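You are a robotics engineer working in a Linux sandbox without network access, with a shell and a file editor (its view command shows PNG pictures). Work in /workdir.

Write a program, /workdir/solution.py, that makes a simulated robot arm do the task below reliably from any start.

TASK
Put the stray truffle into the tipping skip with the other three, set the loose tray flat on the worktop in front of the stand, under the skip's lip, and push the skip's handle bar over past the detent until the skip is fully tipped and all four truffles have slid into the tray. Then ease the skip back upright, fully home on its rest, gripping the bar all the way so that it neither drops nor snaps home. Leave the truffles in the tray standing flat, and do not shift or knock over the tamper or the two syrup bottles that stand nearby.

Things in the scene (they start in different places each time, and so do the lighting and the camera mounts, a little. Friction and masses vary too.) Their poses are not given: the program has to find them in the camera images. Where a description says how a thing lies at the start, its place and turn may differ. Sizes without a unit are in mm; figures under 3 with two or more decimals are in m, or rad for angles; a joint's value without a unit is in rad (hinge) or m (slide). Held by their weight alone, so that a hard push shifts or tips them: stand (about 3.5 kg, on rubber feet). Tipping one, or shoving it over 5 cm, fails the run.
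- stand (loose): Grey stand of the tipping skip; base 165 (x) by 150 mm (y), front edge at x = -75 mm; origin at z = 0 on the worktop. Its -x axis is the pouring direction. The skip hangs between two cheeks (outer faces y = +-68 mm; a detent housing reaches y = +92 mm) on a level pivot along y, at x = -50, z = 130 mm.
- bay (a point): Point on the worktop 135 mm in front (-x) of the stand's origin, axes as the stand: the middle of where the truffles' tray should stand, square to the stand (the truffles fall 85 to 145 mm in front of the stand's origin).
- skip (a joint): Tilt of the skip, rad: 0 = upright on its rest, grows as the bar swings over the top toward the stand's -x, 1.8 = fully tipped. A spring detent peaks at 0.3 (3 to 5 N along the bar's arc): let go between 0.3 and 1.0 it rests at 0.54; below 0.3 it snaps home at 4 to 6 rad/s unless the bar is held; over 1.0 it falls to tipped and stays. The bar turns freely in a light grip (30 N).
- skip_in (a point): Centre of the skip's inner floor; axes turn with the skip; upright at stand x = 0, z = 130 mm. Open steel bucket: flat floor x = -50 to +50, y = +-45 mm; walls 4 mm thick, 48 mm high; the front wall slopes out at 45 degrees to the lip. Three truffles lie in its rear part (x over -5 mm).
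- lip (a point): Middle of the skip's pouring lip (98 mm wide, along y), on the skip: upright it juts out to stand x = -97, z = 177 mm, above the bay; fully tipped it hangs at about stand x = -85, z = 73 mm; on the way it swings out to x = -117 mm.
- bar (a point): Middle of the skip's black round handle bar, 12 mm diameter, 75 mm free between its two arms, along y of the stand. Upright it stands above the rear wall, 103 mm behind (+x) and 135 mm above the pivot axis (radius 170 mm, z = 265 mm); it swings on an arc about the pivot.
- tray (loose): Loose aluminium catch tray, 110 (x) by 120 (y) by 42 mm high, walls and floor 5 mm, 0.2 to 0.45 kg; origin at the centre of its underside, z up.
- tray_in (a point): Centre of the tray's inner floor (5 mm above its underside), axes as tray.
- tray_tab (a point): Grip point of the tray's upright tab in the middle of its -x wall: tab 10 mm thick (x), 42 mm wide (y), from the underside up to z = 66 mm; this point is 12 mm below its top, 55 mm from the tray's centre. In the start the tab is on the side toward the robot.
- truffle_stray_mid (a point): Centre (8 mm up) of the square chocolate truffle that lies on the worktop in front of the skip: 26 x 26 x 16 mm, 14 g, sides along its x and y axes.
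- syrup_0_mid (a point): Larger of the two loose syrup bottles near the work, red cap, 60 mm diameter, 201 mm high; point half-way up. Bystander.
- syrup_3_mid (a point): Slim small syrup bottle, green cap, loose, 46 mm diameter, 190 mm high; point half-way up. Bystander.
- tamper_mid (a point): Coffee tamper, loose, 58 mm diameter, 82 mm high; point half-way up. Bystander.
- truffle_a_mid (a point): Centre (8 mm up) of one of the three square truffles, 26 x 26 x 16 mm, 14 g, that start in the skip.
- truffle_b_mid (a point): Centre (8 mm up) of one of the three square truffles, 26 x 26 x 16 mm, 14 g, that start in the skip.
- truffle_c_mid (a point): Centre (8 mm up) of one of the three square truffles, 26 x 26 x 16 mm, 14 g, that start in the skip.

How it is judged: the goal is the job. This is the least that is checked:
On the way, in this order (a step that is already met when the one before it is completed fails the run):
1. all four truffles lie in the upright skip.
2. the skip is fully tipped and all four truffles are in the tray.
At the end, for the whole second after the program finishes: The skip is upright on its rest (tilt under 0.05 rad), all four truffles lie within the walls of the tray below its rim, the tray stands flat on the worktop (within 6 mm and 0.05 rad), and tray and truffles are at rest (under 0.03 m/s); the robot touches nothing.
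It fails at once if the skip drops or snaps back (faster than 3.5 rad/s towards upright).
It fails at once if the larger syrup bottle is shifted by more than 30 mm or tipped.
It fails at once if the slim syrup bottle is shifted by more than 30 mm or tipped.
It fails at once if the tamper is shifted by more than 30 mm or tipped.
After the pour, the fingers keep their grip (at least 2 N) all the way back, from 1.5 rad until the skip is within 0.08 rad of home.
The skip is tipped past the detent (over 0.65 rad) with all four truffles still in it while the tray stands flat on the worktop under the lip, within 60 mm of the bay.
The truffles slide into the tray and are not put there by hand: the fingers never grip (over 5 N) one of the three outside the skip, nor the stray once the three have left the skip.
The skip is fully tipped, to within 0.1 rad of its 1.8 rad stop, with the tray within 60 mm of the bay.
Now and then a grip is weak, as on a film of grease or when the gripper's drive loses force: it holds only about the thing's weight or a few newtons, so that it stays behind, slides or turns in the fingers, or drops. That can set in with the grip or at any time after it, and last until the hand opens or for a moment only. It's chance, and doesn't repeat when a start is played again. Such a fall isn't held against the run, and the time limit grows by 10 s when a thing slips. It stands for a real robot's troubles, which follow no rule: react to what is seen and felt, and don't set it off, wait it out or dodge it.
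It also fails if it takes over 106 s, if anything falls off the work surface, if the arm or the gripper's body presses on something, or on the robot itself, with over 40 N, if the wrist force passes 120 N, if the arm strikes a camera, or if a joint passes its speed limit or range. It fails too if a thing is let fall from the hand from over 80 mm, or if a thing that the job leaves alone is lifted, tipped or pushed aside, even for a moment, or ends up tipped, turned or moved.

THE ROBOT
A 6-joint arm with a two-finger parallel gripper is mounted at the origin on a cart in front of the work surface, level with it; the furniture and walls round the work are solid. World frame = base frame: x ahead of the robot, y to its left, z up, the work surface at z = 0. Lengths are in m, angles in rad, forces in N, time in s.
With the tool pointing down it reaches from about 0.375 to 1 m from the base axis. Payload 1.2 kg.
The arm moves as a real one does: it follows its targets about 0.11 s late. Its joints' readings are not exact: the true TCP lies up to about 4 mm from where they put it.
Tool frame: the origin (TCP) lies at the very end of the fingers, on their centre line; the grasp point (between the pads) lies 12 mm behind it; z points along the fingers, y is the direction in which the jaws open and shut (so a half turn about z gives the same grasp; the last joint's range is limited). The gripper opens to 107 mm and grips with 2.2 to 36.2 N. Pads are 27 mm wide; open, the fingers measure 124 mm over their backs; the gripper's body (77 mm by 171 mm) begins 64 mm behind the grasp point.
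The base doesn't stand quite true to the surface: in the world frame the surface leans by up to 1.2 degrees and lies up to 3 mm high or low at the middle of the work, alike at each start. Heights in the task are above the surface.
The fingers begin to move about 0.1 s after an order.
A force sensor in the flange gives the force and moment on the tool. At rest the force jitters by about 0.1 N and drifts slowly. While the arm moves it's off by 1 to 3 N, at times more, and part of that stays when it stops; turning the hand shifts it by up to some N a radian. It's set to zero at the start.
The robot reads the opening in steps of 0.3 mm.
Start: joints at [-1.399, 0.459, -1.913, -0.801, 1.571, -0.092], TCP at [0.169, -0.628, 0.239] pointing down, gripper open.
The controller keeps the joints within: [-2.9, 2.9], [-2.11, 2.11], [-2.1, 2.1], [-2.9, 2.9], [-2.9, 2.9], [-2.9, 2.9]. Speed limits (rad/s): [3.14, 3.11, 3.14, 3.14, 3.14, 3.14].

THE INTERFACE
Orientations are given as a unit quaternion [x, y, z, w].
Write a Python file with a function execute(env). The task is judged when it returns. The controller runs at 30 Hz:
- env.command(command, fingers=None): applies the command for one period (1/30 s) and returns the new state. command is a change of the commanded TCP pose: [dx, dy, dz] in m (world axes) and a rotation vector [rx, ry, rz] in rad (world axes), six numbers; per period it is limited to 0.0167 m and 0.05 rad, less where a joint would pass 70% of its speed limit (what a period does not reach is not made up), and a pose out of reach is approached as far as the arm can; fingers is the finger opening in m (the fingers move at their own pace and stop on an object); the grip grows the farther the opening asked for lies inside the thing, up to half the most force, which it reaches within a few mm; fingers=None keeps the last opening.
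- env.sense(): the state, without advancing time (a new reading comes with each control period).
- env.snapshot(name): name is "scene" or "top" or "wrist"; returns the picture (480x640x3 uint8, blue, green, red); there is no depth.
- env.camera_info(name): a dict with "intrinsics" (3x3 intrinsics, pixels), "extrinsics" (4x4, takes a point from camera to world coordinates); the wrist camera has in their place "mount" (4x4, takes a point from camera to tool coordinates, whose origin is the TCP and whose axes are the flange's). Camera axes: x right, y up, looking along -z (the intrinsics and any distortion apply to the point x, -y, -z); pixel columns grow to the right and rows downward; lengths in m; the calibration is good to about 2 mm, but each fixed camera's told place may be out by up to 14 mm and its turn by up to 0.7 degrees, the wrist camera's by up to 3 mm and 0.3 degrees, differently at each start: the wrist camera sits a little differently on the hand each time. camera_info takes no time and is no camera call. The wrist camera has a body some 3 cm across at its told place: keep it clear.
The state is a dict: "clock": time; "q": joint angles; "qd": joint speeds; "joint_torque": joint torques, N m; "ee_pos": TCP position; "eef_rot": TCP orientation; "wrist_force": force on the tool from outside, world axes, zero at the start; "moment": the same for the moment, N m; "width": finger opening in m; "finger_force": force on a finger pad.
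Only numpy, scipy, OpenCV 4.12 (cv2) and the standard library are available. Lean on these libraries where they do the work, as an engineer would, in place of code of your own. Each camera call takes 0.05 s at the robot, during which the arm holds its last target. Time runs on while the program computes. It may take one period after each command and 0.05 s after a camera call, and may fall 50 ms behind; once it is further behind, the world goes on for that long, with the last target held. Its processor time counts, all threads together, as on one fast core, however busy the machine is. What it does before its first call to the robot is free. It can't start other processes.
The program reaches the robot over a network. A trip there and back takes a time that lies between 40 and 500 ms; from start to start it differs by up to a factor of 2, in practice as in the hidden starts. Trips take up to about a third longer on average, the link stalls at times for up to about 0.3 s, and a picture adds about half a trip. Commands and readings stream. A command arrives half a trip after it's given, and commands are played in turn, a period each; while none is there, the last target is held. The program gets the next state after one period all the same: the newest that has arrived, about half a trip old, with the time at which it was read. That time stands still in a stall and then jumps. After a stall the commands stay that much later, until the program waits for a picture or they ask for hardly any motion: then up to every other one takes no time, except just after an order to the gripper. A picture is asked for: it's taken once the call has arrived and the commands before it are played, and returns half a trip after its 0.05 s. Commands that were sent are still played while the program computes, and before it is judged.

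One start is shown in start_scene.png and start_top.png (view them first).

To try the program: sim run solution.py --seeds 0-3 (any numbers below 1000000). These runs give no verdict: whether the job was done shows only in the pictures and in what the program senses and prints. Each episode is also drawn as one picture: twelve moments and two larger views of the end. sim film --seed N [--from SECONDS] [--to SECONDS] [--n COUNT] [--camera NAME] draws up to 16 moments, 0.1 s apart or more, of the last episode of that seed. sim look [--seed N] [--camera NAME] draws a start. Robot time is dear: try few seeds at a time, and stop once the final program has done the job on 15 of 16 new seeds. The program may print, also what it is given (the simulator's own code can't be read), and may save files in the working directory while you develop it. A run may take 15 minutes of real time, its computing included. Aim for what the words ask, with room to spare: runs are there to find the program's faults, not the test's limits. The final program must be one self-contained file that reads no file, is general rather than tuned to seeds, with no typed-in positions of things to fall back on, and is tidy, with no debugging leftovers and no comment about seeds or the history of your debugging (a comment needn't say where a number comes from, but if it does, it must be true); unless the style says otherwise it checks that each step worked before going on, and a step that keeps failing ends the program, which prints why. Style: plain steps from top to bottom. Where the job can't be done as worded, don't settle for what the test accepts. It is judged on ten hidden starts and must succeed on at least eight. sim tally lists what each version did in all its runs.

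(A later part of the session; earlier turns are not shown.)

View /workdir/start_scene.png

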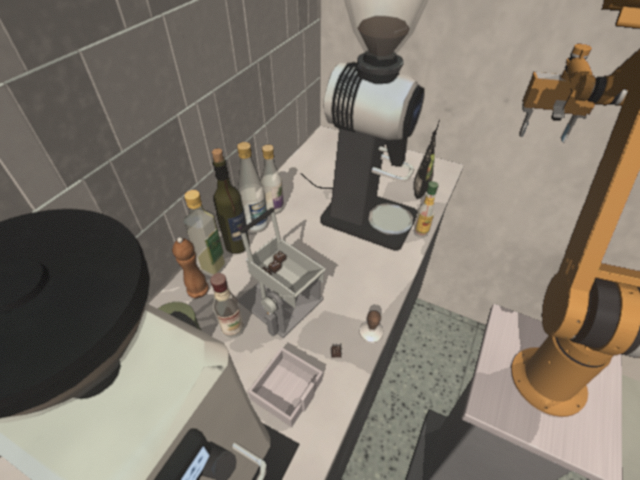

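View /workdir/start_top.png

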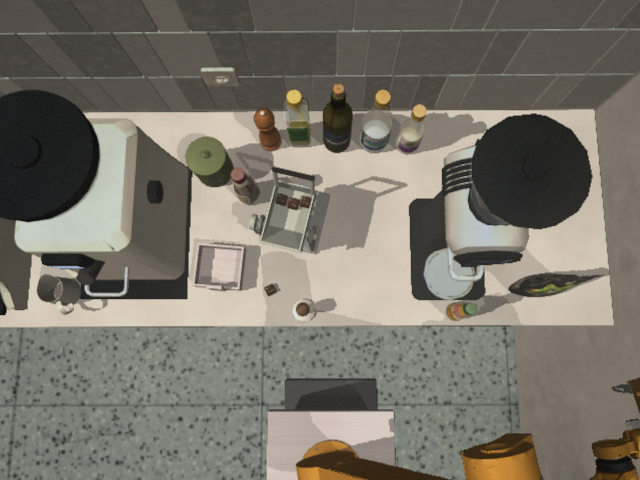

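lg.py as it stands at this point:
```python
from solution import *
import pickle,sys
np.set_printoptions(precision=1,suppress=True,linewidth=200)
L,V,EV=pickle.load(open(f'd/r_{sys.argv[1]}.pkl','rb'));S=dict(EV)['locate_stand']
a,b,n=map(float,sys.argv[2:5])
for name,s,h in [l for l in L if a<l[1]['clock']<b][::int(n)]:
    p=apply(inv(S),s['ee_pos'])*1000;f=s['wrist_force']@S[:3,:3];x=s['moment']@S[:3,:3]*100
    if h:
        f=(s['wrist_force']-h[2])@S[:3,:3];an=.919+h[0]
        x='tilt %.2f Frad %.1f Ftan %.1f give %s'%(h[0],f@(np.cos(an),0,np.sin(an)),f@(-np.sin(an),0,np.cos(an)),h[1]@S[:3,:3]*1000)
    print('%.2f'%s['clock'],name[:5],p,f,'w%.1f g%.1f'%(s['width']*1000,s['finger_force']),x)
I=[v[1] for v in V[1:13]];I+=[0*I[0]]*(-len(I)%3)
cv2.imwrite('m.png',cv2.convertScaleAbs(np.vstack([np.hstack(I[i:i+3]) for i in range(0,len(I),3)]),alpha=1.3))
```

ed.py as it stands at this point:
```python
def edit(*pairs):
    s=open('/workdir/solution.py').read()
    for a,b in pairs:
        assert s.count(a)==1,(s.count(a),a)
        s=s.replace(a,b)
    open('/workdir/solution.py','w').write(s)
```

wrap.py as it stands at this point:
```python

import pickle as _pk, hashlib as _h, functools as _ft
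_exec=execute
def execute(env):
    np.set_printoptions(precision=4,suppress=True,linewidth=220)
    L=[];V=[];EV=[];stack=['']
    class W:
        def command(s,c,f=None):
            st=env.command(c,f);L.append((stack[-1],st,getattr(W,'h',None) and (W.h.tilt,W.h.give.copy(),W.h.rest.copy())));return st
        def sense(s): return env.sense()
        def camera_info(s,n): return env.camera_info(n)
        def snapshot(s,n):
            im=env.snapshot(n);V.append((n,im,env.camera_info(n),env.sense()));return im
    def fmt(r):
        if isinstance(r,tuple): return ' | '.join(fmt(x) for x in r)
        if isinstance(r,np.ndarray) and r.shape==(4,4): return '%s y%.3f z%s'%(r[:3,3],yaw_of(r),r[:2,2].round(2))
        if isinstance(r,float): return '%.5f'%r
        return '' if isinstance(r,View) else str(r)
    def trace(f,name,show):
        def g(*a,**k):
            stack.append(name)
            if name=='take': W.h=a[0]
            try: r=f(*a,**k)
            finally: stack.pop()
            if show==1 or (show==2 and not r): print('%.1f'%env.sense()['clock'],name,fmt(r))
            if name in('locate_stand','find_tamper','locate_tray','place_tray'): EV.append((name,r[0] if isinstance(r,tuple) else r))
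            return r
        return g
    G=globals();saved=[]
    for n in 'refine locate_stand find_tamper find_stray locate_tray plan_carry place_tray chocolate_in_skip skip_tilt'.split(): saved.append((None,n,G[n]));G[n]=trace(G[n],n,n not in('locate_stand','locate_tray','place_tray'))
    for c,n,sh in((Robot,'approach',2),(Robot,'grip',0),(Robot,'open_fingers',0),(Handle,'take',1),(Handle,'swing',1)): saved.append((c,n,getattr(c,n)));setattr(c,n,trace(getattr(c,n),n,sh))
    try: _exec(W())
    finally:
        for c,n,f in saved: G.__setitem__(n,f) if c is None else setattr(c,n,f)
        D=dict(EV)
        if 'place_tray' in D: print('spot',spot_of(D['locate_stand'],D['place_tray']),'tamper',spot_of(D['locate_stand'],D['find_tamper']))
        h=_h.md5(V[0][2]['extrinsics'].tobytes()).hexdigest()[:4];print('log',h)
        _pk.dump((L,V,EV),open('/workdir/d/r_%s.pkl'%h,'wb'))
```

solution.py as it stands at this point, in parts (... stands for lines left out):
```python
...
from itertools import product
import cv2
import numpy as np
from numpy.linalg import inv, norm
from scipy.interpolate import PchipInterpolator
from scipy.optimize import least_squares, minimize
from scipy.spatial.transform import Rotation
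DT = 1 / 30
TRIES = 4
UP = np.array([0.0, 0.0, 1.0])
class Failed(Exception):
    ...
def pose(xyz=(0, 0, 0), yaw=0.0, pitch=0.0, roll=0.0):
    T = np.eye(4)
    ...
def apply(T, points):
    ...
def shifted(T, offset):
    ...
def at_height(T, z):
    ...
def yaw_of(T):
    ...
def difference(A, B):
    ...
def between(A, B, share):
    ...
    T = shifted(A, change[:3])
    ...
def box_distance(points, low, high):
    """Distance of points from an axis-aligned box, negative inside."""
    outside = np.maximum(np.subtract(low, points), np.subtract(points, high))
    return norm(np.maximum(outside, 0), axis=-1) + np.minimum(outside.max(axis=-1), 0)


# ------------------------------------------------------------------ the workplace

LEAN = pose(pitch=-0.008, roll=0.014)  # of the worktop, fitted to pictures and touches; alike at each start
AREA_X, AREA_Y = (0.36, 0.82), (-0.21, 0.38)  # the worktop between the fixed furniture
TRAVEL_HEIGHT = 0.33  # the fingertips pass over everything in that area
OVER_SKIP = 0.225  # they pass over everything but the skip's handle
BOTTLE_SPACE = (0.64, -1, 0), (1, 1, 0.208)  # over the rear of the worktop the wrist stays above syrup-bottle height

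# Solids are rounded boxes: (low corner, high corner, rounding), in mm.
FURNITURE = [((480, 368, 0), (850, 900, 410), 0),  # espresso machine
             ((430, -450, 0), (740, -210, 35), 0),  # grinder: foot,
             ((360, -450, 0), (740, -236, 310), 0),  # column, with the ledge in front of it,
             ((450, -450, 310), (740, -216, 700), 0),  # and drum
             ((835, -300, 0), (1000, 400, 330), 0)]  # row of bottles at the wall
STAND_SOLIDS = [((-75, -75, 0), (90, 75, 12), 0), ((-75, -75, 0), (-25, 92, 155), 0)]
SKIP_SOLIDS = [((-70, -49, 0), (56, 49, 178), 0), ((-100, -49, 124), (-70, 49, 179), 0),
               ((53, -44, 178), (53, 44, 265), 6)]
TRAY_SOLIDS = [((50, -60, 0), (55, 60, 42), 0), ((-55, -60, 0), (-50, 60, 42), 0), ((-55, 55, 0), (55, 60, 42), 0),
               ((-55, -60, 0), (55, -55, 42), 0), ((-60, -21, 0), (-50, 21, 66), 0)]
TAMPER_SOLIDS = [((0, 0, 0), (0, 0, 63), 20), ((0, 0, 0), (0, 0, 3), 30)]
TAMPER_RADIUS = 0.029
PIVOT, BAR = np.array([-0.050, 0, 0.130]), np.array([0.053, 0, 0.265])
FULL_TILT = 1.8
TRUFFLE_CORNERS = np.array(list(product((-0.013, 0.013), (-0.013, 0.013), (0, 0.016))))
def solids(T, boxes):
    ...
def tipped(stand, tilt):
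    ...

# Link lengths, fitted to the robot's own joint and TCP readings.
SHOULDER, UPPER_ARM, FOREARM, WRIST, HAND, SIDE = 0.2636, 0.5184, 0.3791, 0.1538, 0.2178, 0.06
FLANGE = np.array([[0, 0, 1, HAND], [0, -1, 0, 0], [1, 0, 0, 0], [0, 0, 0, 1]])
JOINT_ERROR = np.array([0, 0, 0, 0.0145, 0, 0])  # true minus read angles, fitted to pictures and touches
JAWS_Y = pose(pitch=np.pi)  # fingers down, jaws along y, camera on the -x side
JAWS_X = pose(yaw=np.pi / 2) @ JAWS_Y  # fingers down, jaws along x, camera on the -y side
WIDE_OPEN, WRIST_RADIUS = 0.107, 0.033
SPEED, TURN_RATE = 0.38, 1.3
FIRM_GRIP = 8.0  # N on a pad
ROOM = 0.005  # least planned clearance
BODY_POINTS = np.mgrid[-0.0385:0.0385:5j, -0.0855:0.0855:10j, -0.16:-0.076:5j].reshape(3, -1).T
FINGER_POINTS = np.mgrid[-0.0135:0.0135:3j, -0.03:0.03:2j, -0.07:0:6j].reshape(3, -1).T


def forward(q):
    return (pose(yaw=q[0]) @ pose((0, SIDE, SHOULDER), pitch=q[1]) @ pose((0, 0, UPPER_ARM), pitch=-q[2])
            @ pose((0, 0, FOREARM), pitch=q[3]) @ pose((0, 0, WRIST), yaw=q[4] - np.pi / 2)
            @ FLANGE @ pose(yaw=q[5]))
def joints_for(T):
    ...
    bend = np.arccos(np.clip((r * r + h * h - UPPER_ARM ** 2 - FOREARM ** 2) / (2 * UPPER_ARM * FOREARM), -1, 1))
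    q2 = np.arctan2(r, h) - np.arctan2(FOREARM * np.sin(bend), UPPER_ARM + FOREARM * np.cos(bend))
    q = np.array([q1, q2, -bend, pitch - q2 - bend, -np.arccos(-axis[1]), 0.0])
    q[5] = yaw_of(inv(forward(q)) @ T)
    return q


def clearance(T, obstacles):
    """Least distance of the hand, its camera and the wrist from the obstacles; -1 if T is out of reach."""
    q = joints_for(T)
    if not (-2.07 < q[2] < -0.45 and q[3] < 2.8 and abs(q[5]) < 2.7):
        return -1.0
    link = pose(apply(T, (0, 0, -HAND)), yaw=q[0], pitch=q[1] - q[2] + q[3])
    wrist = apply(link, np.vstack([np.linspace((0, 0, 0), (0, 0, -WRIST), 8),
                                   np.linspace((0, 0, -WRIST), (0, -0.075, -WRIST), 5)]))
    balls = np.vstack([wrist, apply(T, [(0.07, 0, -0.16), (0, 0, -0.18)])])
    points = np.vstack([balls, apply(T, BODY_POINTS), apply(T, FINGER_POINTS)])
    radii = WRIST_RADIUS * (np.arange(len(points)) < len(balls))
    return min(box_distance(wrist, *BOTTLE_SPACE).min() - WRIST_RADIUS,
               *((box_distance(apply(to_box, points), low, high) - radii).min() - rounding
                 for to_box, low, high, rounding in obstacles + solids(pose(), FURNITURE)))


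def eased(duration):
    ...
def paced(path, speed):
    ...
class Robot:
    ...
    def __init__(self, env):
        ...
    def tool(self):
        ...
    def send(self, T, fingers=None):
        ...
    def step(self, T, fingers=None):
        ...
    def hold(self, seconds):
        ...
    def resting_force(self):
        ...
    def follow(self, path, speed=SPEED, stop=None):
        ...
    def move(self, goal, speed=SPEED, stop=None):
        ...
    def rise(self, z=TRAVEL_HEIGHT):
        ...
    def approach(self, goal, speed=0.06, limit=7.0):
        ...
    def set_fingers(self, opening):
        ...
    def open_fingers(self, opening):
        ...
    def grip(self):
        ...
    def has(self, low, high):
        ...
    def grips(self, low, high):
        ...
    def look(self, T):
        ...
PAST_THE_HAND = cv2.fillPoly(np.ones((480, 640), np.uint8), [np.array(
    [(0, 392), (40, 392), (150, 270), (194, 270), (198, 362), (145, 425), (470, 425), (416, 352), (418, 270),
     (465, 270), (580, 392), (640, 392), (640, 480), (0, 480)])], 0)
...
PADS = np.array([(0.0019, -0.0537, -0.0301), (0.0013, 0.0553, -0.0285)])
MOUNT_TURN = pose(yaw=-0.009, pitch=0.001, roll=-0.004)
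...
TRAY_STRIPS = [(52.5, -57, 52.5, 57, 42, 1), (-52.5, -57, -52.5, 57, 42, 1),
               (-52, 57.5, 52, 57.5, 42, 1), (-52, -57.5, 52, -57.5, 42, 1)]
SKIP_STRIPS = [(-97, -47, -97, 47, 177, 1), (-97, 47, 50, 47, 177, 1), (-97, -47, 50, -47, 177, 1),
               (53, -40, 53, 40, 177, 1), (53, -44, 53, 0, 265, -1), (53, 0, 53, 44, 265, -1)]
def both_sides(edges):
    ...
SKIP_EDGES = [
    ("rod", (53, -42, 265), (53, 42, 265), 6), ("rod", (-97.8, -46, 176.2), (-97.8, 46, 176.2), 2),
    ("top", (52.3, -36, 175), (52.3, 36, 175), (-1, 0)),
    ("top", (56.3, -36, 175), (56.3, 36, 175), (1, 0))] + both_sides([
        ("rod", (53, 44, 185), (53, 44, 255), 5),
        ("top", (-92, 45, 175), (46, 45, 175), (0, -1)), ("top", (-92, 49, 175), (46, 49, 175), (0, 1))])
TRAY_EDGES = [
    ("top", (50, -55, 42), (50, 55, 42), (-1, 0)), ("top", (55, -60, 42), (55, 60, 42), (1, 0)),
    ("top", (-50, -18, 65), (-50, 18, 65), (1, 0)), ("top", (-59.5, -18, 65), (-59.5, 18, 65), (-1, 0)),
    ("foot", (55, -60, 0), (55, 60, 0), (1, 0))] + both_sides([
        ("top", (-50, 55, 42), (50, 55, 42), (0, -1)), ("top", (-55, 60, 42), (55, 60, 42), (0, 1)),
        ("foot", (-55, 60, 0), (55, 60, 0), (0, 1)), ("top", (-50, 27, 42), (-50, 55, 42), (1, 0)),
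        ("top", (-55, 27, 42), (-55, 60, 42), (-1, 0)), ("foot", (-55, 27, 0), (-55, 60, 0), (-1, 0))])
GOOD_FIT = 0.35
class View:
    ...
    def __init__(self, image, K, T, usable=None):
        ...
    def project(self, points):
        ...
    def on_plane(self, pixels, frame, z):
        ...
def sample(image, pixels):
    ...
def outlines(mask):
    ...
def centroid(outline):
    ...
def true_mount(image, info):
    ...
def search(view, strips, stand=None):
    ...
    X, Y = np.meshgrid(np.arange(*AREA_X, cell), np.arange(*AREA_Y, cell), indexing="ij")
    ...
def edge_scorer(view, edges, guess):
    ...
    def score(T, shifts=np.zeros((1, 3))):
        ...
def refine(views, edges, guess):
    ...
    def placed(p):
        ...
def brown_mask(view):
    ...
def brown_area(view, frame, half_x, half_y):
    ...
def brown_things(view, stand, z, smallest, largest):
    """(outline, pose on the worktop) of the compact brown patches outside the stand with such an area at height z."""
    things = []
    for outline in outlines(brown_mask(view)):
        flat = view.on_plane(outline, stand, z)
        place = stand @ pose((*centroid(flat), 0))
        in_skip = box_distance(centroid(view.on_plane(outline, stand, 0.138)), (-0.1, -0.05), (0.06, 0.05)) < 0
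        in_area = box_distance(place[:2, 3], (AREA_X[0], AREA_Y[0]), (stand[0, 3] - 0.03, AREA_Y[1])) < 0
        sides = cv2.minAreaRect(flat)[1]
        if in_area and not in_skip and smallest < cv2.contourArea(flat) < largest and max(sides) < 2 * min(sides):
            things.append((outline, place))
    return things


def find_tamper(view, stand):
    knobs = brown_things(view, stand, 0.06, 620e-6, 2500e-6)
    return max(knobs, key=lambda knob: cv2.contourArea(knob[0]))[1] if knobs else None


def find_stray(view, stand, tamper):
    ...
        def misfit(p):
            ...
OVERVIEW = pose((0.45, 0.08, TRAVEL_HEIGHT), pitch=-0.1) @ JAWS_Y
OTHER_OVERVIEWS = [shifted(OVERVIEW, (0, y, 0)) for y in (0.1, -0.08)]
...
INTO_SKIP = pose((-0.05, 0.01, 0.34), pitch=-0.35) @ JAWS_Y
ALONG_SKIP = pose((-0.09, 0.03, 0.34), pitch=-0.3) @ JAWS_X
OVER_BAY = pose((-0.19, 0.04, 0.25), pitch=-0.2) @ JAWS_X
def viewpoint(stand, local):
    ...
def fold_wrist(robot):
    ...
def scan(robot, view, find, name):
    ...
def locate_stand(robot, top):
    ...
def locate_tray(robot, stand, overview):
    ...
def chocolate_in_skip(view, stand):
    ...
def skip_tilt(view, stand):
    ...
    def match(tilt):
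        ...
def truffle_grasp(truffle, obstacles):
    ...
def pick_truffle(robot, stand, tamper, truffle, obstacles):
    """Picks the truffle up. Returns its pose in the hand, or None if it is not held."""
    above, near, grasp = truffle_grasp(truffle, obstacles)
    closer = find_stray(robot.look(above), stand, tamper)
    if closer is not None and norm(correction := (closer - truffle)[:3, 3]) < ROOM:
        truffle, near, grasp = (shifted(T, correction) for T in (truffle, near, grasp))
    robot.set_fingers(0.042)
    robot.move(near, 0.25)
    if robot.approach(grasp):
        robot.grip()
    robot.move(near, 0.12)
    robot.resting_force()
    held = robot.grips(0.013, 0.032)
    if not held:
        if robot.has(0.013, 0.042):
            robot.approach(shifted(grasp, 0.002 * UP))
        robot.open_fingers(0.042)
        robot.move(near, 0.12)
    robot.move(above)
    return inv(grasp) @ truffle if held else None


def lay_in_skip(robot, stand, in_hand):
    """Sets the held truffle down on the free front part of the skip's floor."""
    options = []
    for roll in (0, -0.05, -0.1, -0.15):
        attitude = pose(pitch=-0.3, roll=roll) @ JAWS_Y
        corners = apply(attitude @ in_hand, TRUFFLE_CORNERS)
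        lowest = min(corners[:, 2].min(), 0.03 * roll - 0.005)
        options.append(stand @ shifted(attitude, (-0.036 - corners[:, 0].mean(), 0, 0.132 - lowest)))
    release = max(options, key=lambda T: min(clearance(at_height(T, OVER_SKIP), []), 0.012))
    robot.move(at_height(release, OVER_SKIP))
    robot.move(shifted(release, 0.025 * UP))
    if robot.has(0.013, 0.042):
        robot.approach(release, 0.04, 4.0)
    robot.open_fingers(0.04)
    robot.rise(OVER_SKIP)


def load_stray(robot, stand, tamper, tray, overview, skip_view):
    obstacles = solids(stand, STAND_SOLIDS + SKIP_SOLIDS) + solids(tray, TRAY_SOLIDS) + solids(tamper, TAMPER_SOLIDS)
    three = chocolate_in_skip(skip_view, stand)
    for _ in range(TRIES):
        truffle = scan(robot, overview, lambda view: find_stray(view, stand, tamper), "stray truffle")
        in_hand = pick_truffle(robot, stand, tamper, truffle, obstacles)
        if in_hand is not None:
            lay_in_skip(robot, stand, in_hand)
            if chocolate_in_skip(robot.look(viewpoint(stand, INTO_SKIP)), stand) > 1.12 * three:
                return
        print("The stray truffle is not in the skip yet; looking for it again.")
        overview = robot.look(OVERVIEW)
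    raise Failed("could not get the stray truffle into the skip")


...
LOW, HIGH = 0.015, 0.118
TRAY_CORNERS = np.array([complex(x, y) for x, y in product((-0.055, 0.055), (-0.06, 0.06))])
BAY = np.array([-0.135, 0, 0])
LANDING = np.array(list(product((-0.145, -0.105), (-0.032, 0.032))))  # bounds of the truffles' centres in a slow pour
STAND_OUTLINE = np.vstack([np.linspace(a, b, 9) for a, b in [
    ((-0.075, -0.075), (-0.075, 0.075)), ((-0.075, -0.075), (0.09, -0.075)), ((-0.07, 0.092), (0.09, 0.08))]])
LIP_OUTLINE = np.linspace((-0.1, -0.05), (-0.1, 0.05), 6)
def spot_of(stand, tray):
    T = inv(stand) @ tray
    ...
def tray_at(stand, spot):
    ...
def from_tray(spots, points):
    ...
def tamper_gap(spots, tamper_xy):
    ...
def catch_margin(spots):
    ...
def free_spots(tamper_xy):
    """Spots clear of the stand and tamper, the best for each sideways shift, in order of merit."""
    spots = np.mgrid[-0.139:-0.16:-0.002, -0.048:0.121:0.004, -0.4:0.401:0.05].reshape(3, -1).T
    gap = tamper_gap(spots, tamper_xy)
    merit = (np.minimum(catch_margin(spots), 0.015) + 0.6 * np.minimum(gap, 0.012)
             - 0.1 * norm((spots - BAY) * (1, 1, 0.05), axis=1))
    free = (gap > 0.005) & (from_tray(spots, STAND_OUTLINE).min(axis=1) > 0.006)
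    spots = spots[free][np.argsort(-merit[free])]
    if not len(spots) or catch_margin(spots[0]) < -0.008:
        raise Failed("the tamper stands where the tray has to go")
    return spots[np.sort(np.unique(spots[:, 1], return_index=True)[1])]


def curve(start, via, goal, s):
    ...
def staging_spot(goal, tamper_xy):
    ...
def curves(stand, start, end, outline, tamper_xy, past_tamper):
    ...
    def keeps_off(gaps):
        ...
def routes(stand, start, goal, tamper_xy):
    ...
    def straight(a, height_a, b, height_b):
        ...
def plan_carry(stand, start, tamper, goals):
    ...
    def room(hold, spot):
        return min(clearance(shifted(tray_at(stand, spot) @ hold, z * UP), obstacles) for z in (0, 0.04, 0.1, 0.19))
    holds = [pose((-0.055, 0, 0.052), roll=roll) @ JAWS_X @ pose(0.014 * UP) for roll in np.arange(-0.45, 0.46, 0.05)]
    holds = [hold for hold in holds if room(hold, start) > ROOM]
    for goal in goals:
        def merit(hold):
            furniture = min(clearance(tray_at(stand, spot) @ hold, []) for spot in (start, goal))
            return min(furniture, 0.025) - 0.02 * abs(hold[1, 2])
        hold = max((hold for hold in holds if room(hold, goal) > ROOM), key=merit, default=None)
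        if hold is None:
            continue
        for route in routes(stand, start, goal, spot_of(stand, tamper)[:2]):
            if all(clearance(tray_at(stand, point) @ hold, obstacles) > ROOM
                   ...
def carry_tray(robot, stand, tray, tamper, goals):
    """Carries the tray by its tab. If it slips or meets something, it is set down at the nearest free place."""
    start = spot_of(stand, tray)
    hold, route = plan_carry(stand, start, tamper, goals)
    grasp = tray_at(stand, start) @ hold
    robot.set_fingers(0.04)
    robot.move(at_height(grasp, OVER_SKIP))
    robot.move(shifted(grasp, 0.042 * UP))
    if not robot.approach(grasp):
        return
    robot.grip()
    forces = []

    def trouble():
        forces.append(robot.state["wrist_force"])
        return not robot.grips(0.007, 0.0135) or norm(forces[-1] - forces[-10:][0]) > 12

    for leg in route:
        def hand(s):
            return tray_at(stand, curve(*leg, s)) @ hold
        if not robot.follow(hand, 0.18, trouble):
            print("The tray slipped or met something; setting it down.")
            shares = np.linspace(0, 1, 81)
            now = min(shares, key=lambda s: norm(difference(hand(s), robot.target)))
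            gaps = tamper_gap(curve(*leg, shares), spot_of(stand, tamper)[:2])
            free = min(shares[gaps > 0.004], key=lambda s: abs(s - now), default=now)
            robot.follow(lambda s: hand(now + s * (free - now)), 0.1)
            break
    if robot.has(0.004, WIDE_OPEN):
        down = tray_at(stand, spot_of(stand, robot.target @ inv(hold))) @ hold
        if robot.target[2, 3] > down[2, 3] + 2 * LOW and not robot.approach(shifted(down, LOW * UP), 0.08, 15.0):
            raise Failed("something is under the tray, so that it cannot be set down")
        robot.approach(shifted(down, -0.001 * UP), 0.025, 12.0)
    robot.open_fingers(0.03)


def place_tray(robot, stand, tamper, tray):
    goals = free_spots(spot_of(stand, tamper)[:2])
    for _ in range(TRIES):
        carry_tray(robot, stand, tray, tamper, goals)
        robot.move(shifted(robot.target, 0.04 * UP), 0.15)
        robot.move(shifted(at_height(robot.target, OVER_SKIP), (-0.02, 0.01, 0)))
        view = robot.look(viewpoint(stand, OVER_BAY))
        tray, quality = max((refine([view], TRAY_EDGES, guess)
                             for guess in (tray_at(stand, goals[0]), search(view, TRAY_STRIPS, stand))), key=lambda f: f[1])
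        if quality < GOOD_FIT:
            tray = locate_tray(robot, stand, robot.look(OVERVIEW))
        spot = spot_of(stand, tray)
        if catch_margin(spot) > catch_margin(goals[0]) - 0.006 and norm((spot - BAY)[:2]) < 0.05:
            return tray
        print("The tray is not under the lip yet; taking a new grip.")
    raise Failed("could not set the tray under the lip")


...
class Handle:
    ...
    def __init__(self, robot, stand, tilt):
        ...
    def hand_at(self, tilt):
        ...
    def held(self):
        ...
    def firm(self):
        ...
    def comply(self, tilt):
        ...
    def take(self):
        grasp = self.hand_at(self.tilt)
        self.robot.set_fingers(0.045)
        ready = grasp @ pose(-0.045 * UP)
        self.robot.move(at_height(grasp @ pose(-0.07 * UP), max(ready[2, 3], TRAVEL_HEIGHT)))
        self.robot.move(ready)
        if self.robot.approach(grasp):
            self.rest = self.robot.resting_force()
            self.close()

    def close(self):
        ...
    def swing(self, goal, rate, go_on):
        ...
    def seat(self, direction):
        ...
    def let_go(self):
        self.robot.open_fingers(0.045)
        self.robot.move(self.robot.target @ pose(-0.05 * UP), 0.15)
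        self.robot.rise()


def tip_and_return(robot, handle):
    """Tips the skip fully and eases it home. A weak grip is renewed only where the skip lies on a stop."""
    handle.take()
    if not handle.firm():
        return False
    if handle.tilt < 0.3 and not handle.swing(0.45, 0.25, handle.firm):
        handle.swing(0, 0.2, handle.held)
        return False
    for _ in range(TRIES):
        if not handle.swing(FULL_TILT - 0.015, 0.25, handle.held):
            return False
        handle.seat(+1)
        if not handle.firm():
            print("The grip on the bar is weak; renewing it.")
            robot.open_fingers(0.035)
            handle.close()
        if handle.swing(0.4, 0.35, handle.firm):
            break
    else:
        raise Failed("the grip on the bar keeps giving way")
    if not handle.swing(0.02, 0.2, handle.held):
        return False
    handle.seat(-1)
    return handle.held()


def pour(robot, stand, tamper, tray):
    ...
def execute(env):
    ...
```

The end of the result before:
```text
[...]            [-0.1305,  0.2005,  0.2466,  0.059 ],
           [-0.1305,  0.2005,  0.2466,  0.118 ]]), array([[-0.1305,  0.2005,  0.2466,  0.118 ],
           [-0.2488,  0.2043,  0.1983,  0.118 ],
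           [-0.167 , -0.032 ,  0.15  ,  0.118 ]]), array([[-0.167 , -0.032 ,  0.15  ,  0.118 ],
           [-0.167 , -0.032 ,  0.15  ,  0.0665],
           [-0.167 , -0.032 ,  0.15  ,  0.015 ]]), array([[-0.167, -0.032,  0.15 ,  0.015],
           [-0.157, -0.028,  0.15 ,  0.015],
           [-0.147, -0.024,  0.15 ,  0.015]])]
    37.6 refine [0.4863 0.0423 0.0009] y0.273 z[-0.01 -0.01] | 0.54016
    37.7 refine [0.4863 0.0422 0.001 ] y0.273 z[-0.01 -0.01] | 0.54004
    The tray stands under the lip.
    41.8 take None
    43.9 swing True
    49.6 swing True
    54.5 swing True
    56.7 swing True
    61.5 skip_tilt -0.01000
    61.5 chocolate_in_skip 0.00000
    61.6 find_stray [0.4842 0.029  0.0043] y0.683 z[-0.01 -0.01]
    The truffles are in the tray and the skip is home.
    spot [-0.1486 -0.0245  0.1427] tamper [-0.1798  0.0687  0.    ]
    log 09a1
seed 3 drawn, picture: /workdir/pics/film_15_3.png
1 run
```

```bash
cd /workdir; python3 lg.py 9140 0 0 1
```

View /workdir/m.png

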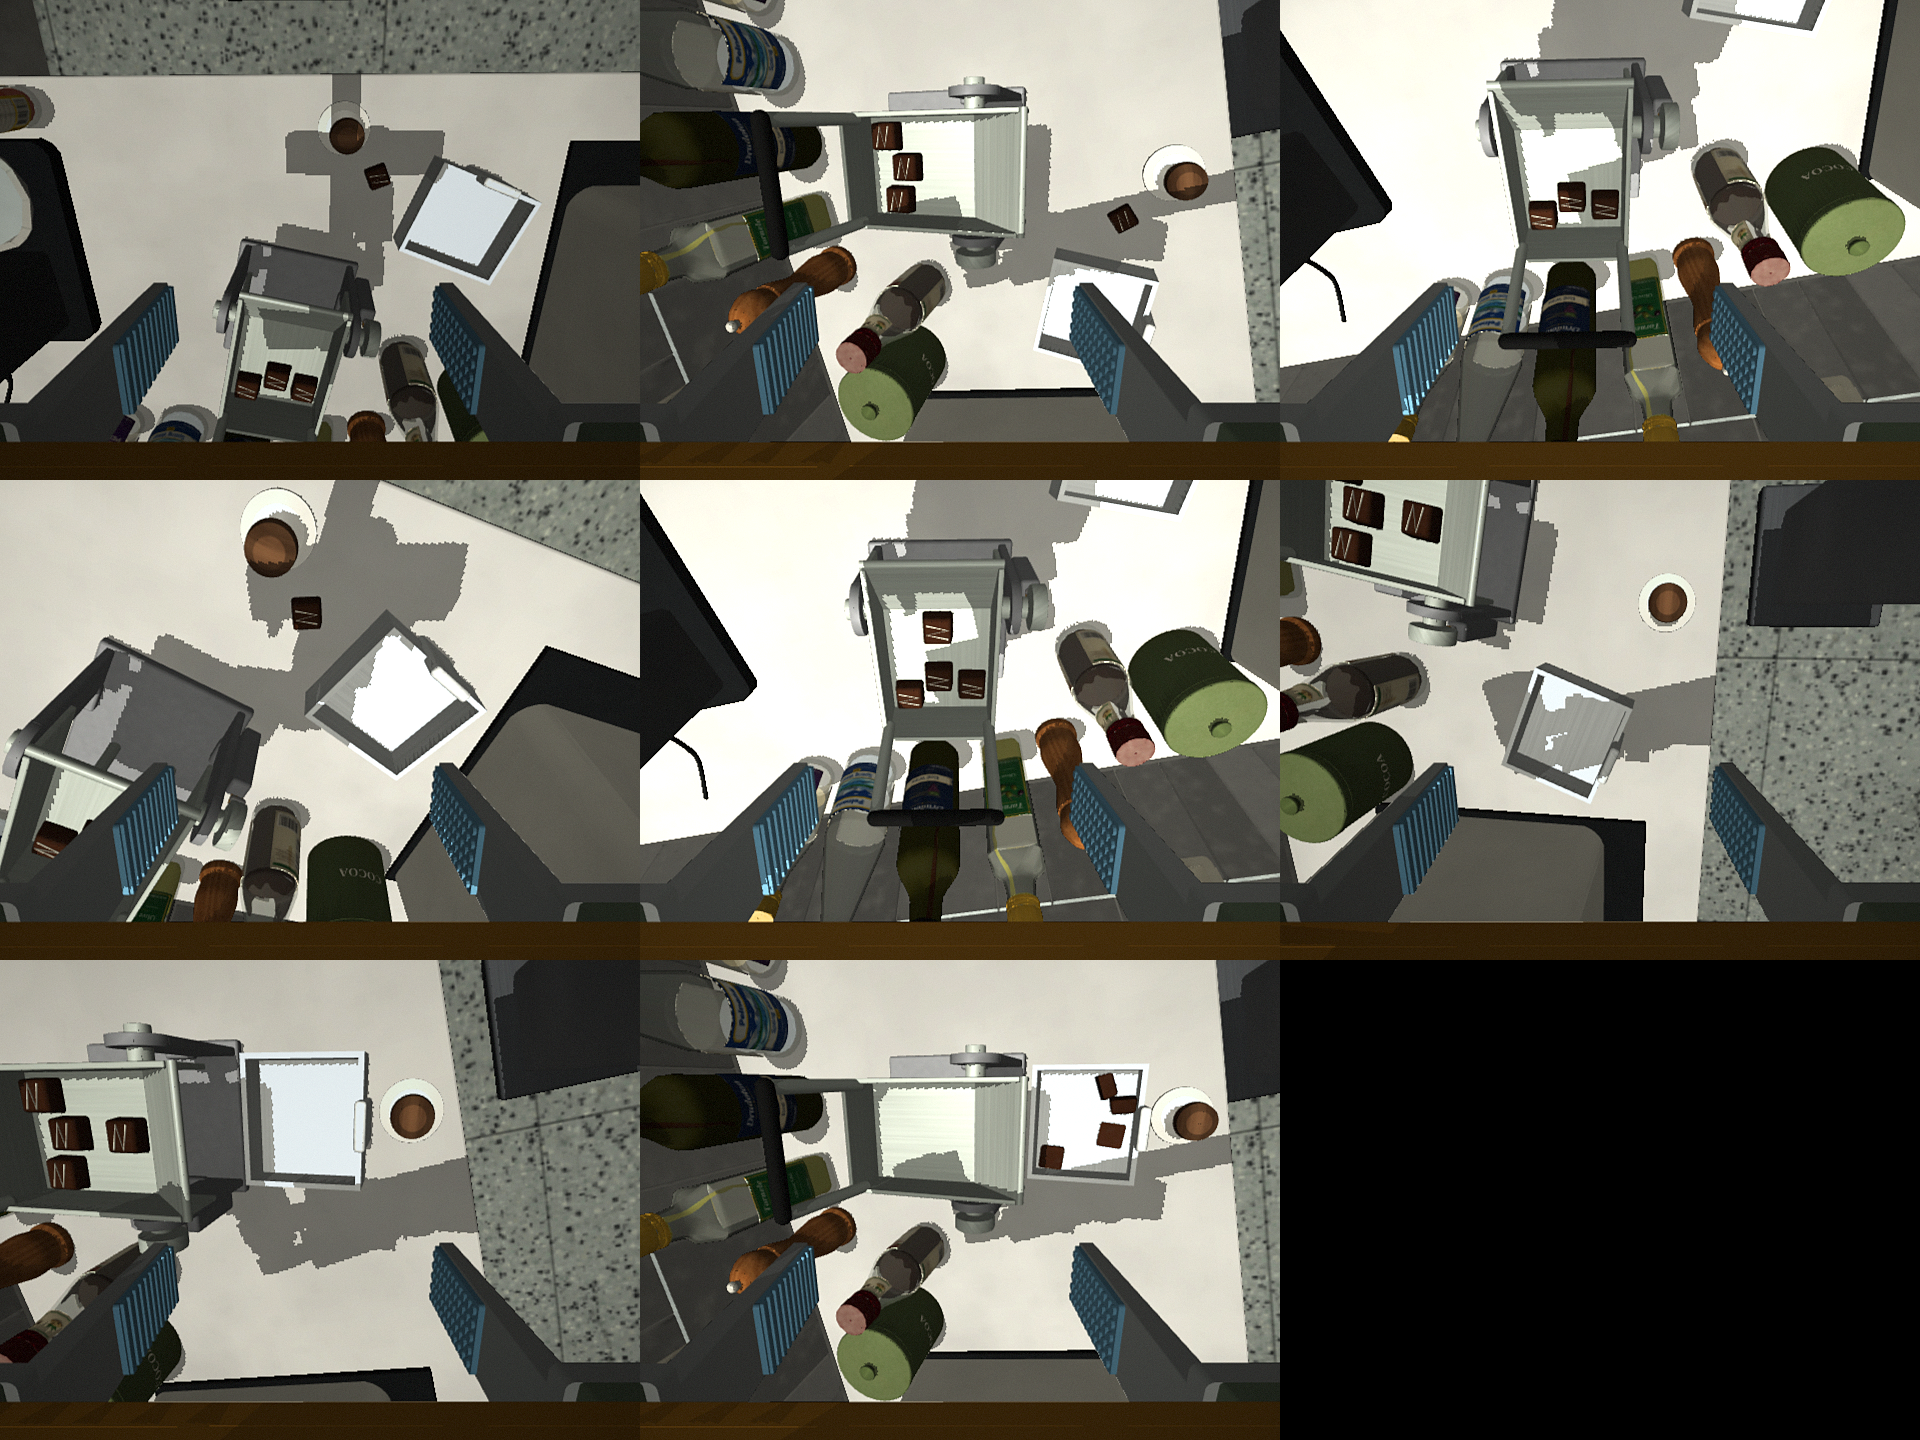

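```bash
cd /workdir; python3 - <<'E'
from ed import edit
edit(('''of the compact brown patches outside the stand with such an area at height z."""
    things = []
''','''of whole, compact brown patches outside the stand with such an area at height z."""
    inner = cv2.erode(view.usable, np.ones((7, 7), np.uint8), borderValue=0)
    things = []
'''),
('''        if in_area and not in_skip and smallest < cv2.contourArea(flat) < largest and max(sides) < 2 * min(sides):
''','''        whole = inner[outline[:, 1], outline[:, 0]].all() and max(sides) < 2 * min(sides)
        if whole and in_area and not in_skip and smallest < cv2.contourArea(flat) < largest:
'''),
('''    knobs = brown_things(view, stand, 0.06, 620e-6, 2500e-6)
    return max(knobs, key=lambda knob: cv2.contourArea(knob[0]))[1] if knobs else None
''','''    """Pose of the tamper, from its round wooden knob; None if it is not in sight."""
    knobs = [(cv2.contourArea(outline) / np.pi / cv2.minEnclosingCircle(outline)[1] ** 2, place)
             for outline, place in brown_things(view, stand, 0.06, 680e-6, 1600e-6)]
    roundness, place = max(knobs, key=lambda knob: knob[0], default=(0, None))
    return place if roundness > 0.7 else None
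'''),
("((360, -450, 0), (740, -236, 310), 0),  # column, with the ledge in front of it,","((430, -450, 0), (740, -236, 310), 0),  # column"),
("             ((835,","             ((360, -450, 0), (430, -205, 210), 0),  # the ledge in front of the grinder, up to bottle height\n             ((835,"),
("-0.03:0.03:2j","-0.5:0.5:2j"),("def clearance(T, obstacles):","def clearance(T, obstacles, opening=TRUFFLE_OPENING):"),
("    points = np.vstack([balls, apply(T, BODY_POINTS), apply(T, FINGER_POINTS)])","    points = np.vstack([balls, apply(T, BODY_POINTS), apply(T, FINGER_POINTS * (1, opening + 0.017, 1))])"),
("WIDE_OPEN, WRIST_RADIUS = 0.107, 0.033\n","WIDE_OPEN, BAR_OPENING, TRUFFLE_OPENING, TAB_OPENING = 0.107, 0.045, 0.042, 0.024\nWRIST_RADIUS = 0.033\n"),
("robot.set_fingers(0.042)","robot.set_fingers(TRUFFLE_OPENING)"),("robot.open_fingers(0.042)","robot.open_fingers(TRUFFLE_OPENING)"),("robot.open_fingers(0.04)\n","robot.open_fingers(TRUFFLE_OPENING)\n"),
("robot.set_fingers(0.04)\n","robot.set_fingers(TAB_OPENING)\n"),("robot.open_fingers(0.03)\n","robot.open_fingers(TAB_OPENING)\n"),
("set_fingers(0.045)","set_fingers(BAR_OPENING)"),("open_fingers(0.045)","open_fingers(BAR_OPENING)"),("open_fingers(0.035)","open_fingers(BAR_OPENING)"),
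("""        return min(clearance(shifted(tray_at(stand, spot) @ hold, z * UP), obstacles) for z in (0, 0.04, 0.1, 0.19))""","""        hand = tray_at(stand, spot) @ hold
        return min(clearance(shifted(hand, z * UP), obstacles, TAB_OPENING) for z in (0, 0.04, 0.1, 0.19))"""),
("@ hold, obstacles) > ROOM","@ hold, obstacles, TAB_OPENING) > ROOM"),
("    free = (gap > 0.005) & (from_tray(spots, STAND_OUTLINE).min(axis=1) > 0.006)\n","    finger = spots[:, :2] - 0.068 * np.c_[np.cos(spots[:, 2]), np.sin(spots[:, 2])]\n    free = (gap > 0.005) & (norm(finger - tamper_xy, axis=1) > 0.041) & (from_tray(spots, STAND_OUTLINE).min(axis=1) > 0.006)\n"),
('''    for _ in range(TRIES):
        carry_tray(''','''    wanted = catch_margin(goals[0]) - 0.006
    for _ in range(TRIES):
        carry_tray('''),
("catch_margin(spot) > catch_margin(goals[0]) - 0.006 and","catch_margin(spot) > wanted and"),
('''taking a new grip.")
''','''taking a new grip.")
        wanted = min(wanted, 0.003)
'''),
)
s=open('wrap.py').read().replace("        if isinstance(r,float)","        if isinstance(r,list): return '%d legs to %s'%(len(r),r[-1][-1])\n        if isinstance(r,float)").replace("(Handle,'take',1),(Handle,'swing',1)","(Handle,'take',0),(Handle,'swing',2)")
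open('wrap.py','w').write(s)
E
cat > t5.py <<'E'
from solution import *
import pickle,glob,os
for f in sorted(glob.glob('d/r_*'),key=os.path.getmtime):
    L,V,EV=pickle.load(open(f,'rb'));S=dict(EV)['locate_stand'];M=true_mount(V[1][1],V[1][2]);v=View(V[1][1],V[1][2]['intrinsics'],forward(V[1][3]['q']+JOINT_ERROR)@M,PAST_THE_HAND)
    print(f,[(int(1e6*cv2.contourArea(v.on_plane(o,S,.06))),round(cv2.contourArea(o)/np.pi/cv2.minEnclosingCircle(o)[1]**2,2)) for o,p in brown_things(v,S,.06,0,1)],find_tamper(v,S)[:2,3])
E
python3 t5.py; OMP_NUM_THREADS=1 python3 off.py 12 3 23 60 87 21 22 1| cut -c1-260; bash run.sh 12; bash run.sh 100-103
```

```text
d/r_1825.pkl [(433, 0.75), (937, 0.92)] [0.39465378 0.17655182]
d/r_9f25.pkl [(482, 0.74), (923, 0.95)] [0.41372176 0.16509125]
d/r_9140.pkl [(454, 0.74), (907, 0.94)] [0.41576986 0.11847321]
d/r_09a1.pkl [(940, 0.92), (460, 0.75)] [0.4431611  0.13049382]
12 ['H0.15/y-0.036/3.2s', 'L0.00/y-0.016/0.6s'] margin 0.007 dq 0.045 {'tray': (np.float64(0.001), array([-0.194, -0.016,  0.061]), array([ 0.038,  0.864, -1.697,  2.128, -1.584, -1.293]))} 
3 ['H0.00/y-0.020/0.9s'] margin 0.003 dq 0.054  
23 ['L0.20/y0.008/0.6s'] margin 0.015 dq 0.050  
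60 ['H0.05/y0.024/7.9s', 'L-0.10/y0.000/0.5s'] margin 0.016 dq 0.049  
87 ['L-0.20/y0.000/0.6s'] margin 0.016 dq 0.050  
21 ['L-0.20/y0.000/0.7s'] margin 0.016 dq 0.049  
22 ['H-0.10/y0.024/4.6s', 'L-0.25/y0.000/0.5s'] margin 0.016 dq 0.050  
1 ['H0.00/y0.012/2.3s'] margin 0.011 dq 0.050  
seed 12: ran (74.71 s, 3.71 s of it while the program computed)
  peaks (forces smoothed over 0.04 s; joint_speed as a share of its limit): {'wrist_N': 9.51, 'joint_speed': 0.54}
  printed:
    11.1 refine [0.6354 0.0498 0.0034] y-0.224 z[-0.01 -0.01] | 0.58734
    11.4 refine [0.6354 0.0498 0.0034] y-0.224 z[-0.01 -0.01] | 0.58734
    11.4 find_tamper [0.4158 0.1185 0.0027] y-0.224 z[-0.01 -0.01]
    11.5 chocolate_in_skip 0.00214
    11.5 find_stray [0.469  0.1577 0.0036] y0.330 z[-0.01 -0.01]
    13.7 find_stray [0.4695 0.1582 0.0036] y0.366 z[-0.01 -0.01]
    23.4 chocolate_in_skip 0.00273
    The stray truffle is in the skip.
    26.1 refine [0.5185 0.2578 0.005 ] y-0.390 z[-0.01 -0.01] | 0.65133
    26.2 refine [0.5185 0.258  0.0049] y-0.391 z[-0.01 -0.01] | 0.65109
    26.8 plan_carry [-0.055   0.0021  0.0382] y-1.571 z[0.   0.15] | 4 legs to [-0.139 -0.04  -0.05   0.015]
    39.3 refine [ 0.4938  0.053  -0.0029] y-0.285 z[-0.01 -0.01] | 0.40535
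    39.4 refine [ 0.4895  0.0412 -0.0002] y-0.283 z[-0.01 -0.01] | 0.70385
    The tray is not under the lip yet; taking a new grip.
    39.6 plan_carry [-0.055  0.     0.038] y-1.571 z[0. 0.] | 2 legs to [-0.139 -0.02   0.     0.015]
    48.6 refine [ 0.4943  0.061  -0.0002] y-0.234 z[-0.01 -0.01] | 0.70246
    48.7 refine [ 0.4943  0.061  -0.0002] y-0.234 z[-0.01 -0.01] | 0.70249
    The tray stands under the lip.
    73.3 skip_tilt 0.00000
    73.3 chocolate_in_skip 0.00000
    73.3 find_stray [0.4945 0.0857 0.0028] y-0.175 z[-0.01 -0.01]
    The truffles are in the tray and the skip is home.
    spot [-0.14   -0.0205 -0.0098] tamper [-0.2294  0.0181 -0.    ]
    log 9140
seed 12 drawn, picture: /workdir/pics/film_16_12.png
1 run
seed 100: ran (63.18 s, 3.34 s of it while the program computed)
  peaks (forces smoothed over 0.04 s; joint_speed as a share of its limit): {'wrist_N': 10.03, 'joint_speed': 0.46}
  printed:
    11.4 refine [ 0.6144 -0.0063  0.0058] y-0.327 z[-0.01 -0.01] | 0.51199
    11.9 refine [ 0.6111 -0.0053  0.0087] y-0.319 z[-0.01 -0.01] | 0.50622
    11.9 find_tamper [0.4179 0.1982 0.0071] y-0.327 z[-0.01 -0.01]
    12.1 chocolate_in_skip 0.00168
    12.1 find_stray [0.4686 0.1186 0.0064] y-0.620 z[-0.01 -0.01]
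    13.8 find_stray [0.4682 0.117  0.0064] y-0.588 z[-0.01 -0.01]
    23.6 chocolate_in_skip 0.00243
    The stray truffle is in the skip.
    26.7 refine [0.5795 0.1935 0.009 ] y0.409 z[-0.01 -0.01] | 0.55950
    26.9 refine [0.5795 0.1935 0.009 ] y0.410 z[-0.01 -0.01] | 0.55943
    27.1 plan_carry [-0.055  -0.0007  0.038 ] y-1.571 z[ 0.   -0.05] | 2 legs to [-0.139  0.     0.     0.015]
    37.5 refine [0.4813 0.0387 0.0019] y-0.337 z[-0.01 -0.01] | 0.69581
    37.6 refine [0.4813 0.0387 0.0018] y-0.337 z[-0.01 -0.01] | 0.69590
    The tray stands under the lip.
    61.7 skip_tilt 0.01000
    61.7 chocolate_in_skip 0.00000
    61.7 find_stray [0.4837 0.0827 0.006 ] y-0.357 z[-0.01 -0.01]
    The truffles are in the tray and the skip is home.
    spot [-0.1405 -0.0001 -0.0108] tamper [-0.2517  0.1307  0.    ]
    log 0dfe
seed 101: ran (89.04 s, 4.76 s of it while the program computed)
  peaks (forces smoothed over 0.04 s; joint_speed as a share of its limit): {'wrist_N': 10.59, 'joint_speed': 0.48}
  printed:
    11.5 refine [ 0.6386 -0.0901  0.0024] y-0.003 z[-0.01 -0.01] | 0.57780
    12.0 refine [ 0.6386 -0.0901  0.0024] y-0.002 z[-0.01 -0.01] | 0.57789
    12.0 find_tamper [0.4086 0.2044 0.0047] y-0.002 z[-0.01 -0.01]
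    12.2 chocolate_in_skip 0.00224
    12.2 find_stray [ 0.4433 -0.0533  0.0014] y-0.613 z[-0.01 -0.01]
    13.9 find_stray [ 0.4429 -0.0534  0.0014] y-0.692 z[-0.01 -0.01]
    The stray truffle is not in the skip yet; looking for it again.
    20.6 find_stray [ 0.4443 -0.0534  0.0014] y-0.577 z[-0.01 -0.01]
    22.3 find_stray [ 0.4442 -0.0537  0.0014] y-0.569 z[-0.01 -0.01]
    The stray truffle is not in the skip yet; looking for it again.
    29.1 find_stray [ 0.4455 -0.0533  0.0014] y-0.563 z[-0.01 -0.01]
    30.8 find_stray [ 0.4447 -0.0533  0.0014] y0.968 z[-0.01 -0.01]
    40.3 chocolate_in_skip 0.00292
    The stray truffle is in the skip.
    42.9 refine [0.5663 0.2599 0.0067] y-0.284 z[-0.01 -0.01] | 0.54768
    43.1 refine [0.568  0.2605 0.0031] y-0.285 z[-0.01 -0.01] | 0.54652
    43.9 plan_carry [-0.055  0.     0.038] y-1.571 z[0. 0.] | 2 legs to [-0.147  0.024 -0.15   0.015]
    54.2 refine [ 0.4888 -0.0747  0.0142] y-0.039 z[-0.01 -0.01] | 0.32102
    54.3 refine [ 0.4896 -0.0642 -0.001 ] y-0.162 z[-0.01 -0.01] | 0.61552
    The tray is not under the lip yet; taking a new grip.
    54.5 plan_carry [-0.055  -0.0021  0.0382] y-1.571 z[ 0.   -0.15] | 2 legs to [-0.139  0.     0.     0.015]
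    63.3 refine [ 0.4978 -0.0899 -0.0025] y-0.005 z[-0.01 -0.01] | 0.70954
    63.4 refine [ 0.4978 -0.09   -0.0024] y-0.005 z[-0.01 -0.01] | 0.70961
    The tray stands under the lip.
    87.6 skip_tilt 0.01000
    87.6 chocolate_in_skip 0.00000
    87.6 find_stray [ 0.523  -0.132   0.0009] y-0.030 z[-0.01 -0.01]
    The truffles are in the tray and the skip is home.
    spot [-0.1408 -0.0003 -0.0029] tamper [-0.2307  0.294   0.    ]
    log d120
seed 102: ran (61.24 s, 3.36 s of it while the program computed)
  peaks (forces smoothed over 0.04 s; joint_speed as a share of its limit): {'wrist_N': 11.29, 'joint_speed': 0.47}
  printed:
    11.0 refine [ 0.6143 -0.0172  0.0041] y-0.309 z[-0.01 -0.01] | 0.55893
    11.6 refine [ 0.6143 -0.0171  0.004 ] y-0.311 z[-0.01 -0.01] | 0.57165
    11.6 find_tamper [0.3911 0.1844 0.005 ] y-0.311 z[-0.01 -0.01]
    11.7 chocolate_in_skip 0.00216
    11.7 find_stray [0.4456 0.0875 0.0041] y-0.759 z[-0.01 -0.01]
    13.4 find_stray [0.4469 0.0876 0.0041] y-0.740 z[-0.01 -0.01]
    22.8 chocolate_in_skip 0.00290
    The stray truffle is in the skip.
    25.6 refine [0.5765 0.2205 0.0021] y0.059 z[-0.01 -0.01] | 0.50387
    25.8 refine [0.5764 0.2204 0.0024] y0.058 z[-0.01 -0.01] | 0.50376
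    26.1 plan_carry [-0.055  0.     0.038] y-1.571 z[0. 0.] | 2 legs to [-0.139  0.     0.     0.015]
    35.9 refine [ 0.4787  0.0241 -0.    ] y-0.317 z[-0.01 -0.01] | 0.60852
    36.0 refine [0.4787 0.0241 0.0001] y-0.317 z[-0.01 -0.01] | 0.60859
    The tray stands under the lip.
    59.7 skip_tilt 0.00000
    59.8 chocolate_in_skip 0.00000
    59.8 find_stray [0.4335 0.009  0.0029] y-0.190 z[-0.01 -0.01]
    The truffles are in the tray and the skip is home.
    spot [-0.1418 -0.0023 -0.0064] tamper [-0.2741  0.1237  0.    ]
    log 9a96
seed 103: ran (67.42 s, 3.02 s of it while the program computed)
  peaks (forces smoothed over 0.04 s; joint_speed as a share of its limit): {'wrist_N': 11.05, 'joint_speed': 0.47}
  printed:
    11.8 refine [0.6394 0.0898 0.0024] y0.246 z[-0.01 -0.01] | 0.58125
    12.2 refine [0.6393 0.0898 0.0024] y0.246 z[-0.01 -0.01] | 0.58119
    12.2 find_tamper [0.3983 0.1653 0.0015] y0.246 z[-0.01 -0.01]
    12.3 chocolate_in_skip 0.00168
    12.3 find_stray None
    13.8 find_stray [ 0.4608 -0.003  -0.0003] y-0.023 z[-0.01 -0.01]
    15.6 find_stray None
    25.5 chocolate_in_skip 0.00222
    The stray truffle is in the skip.
    28.2 refine [0.5356 0.2531 0.0021] y0.156 z[-0.01 -0.01] | 0.59974
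    28.4 refine [0.5356 0.253  0.0023] y0.156 z[-0.01 -0.01] | 0.59972
    28.8 plan_carry [-0.055  0.     0.038] y-1.571 z[0. 0.] | 4 legs to [-0.139  0.     0.     0.015]
    41.0 refine [ 0.5037  0.0549 -0.0013] y0.231 z[-0.01 -0.01] | 0.66263
    41.1 refine [ 0.5037  0.0549 -0.0013] y0.230 z[-0.01 -0.01] | 0.68963
    The tray stands under the lip.
    66.0 skip_tilt 0.02000
    66.0 chocolate_in_skip 0.00000
    66.0 find_stray [0.4797 0.0152 0.0001] y0.442 z[-0.01 -0.01]
    The truffles are in the tray and the skip is home.
    spot [-0.1401 -0.0008 -0.0155] tamper [-0.2154  0.1319 -0.    ]
    log c590
seed 100 drawn, picture: /workdir/pics/film_20_100.png
seed 101 drawn, picture: /workdir/pics/film_20_101.png
seed 102 drawn, picture: /workdir/pics/film_20_102.png
seed 103 drawn, picture: /workdir/pics/film_20_103.png
4 run
```

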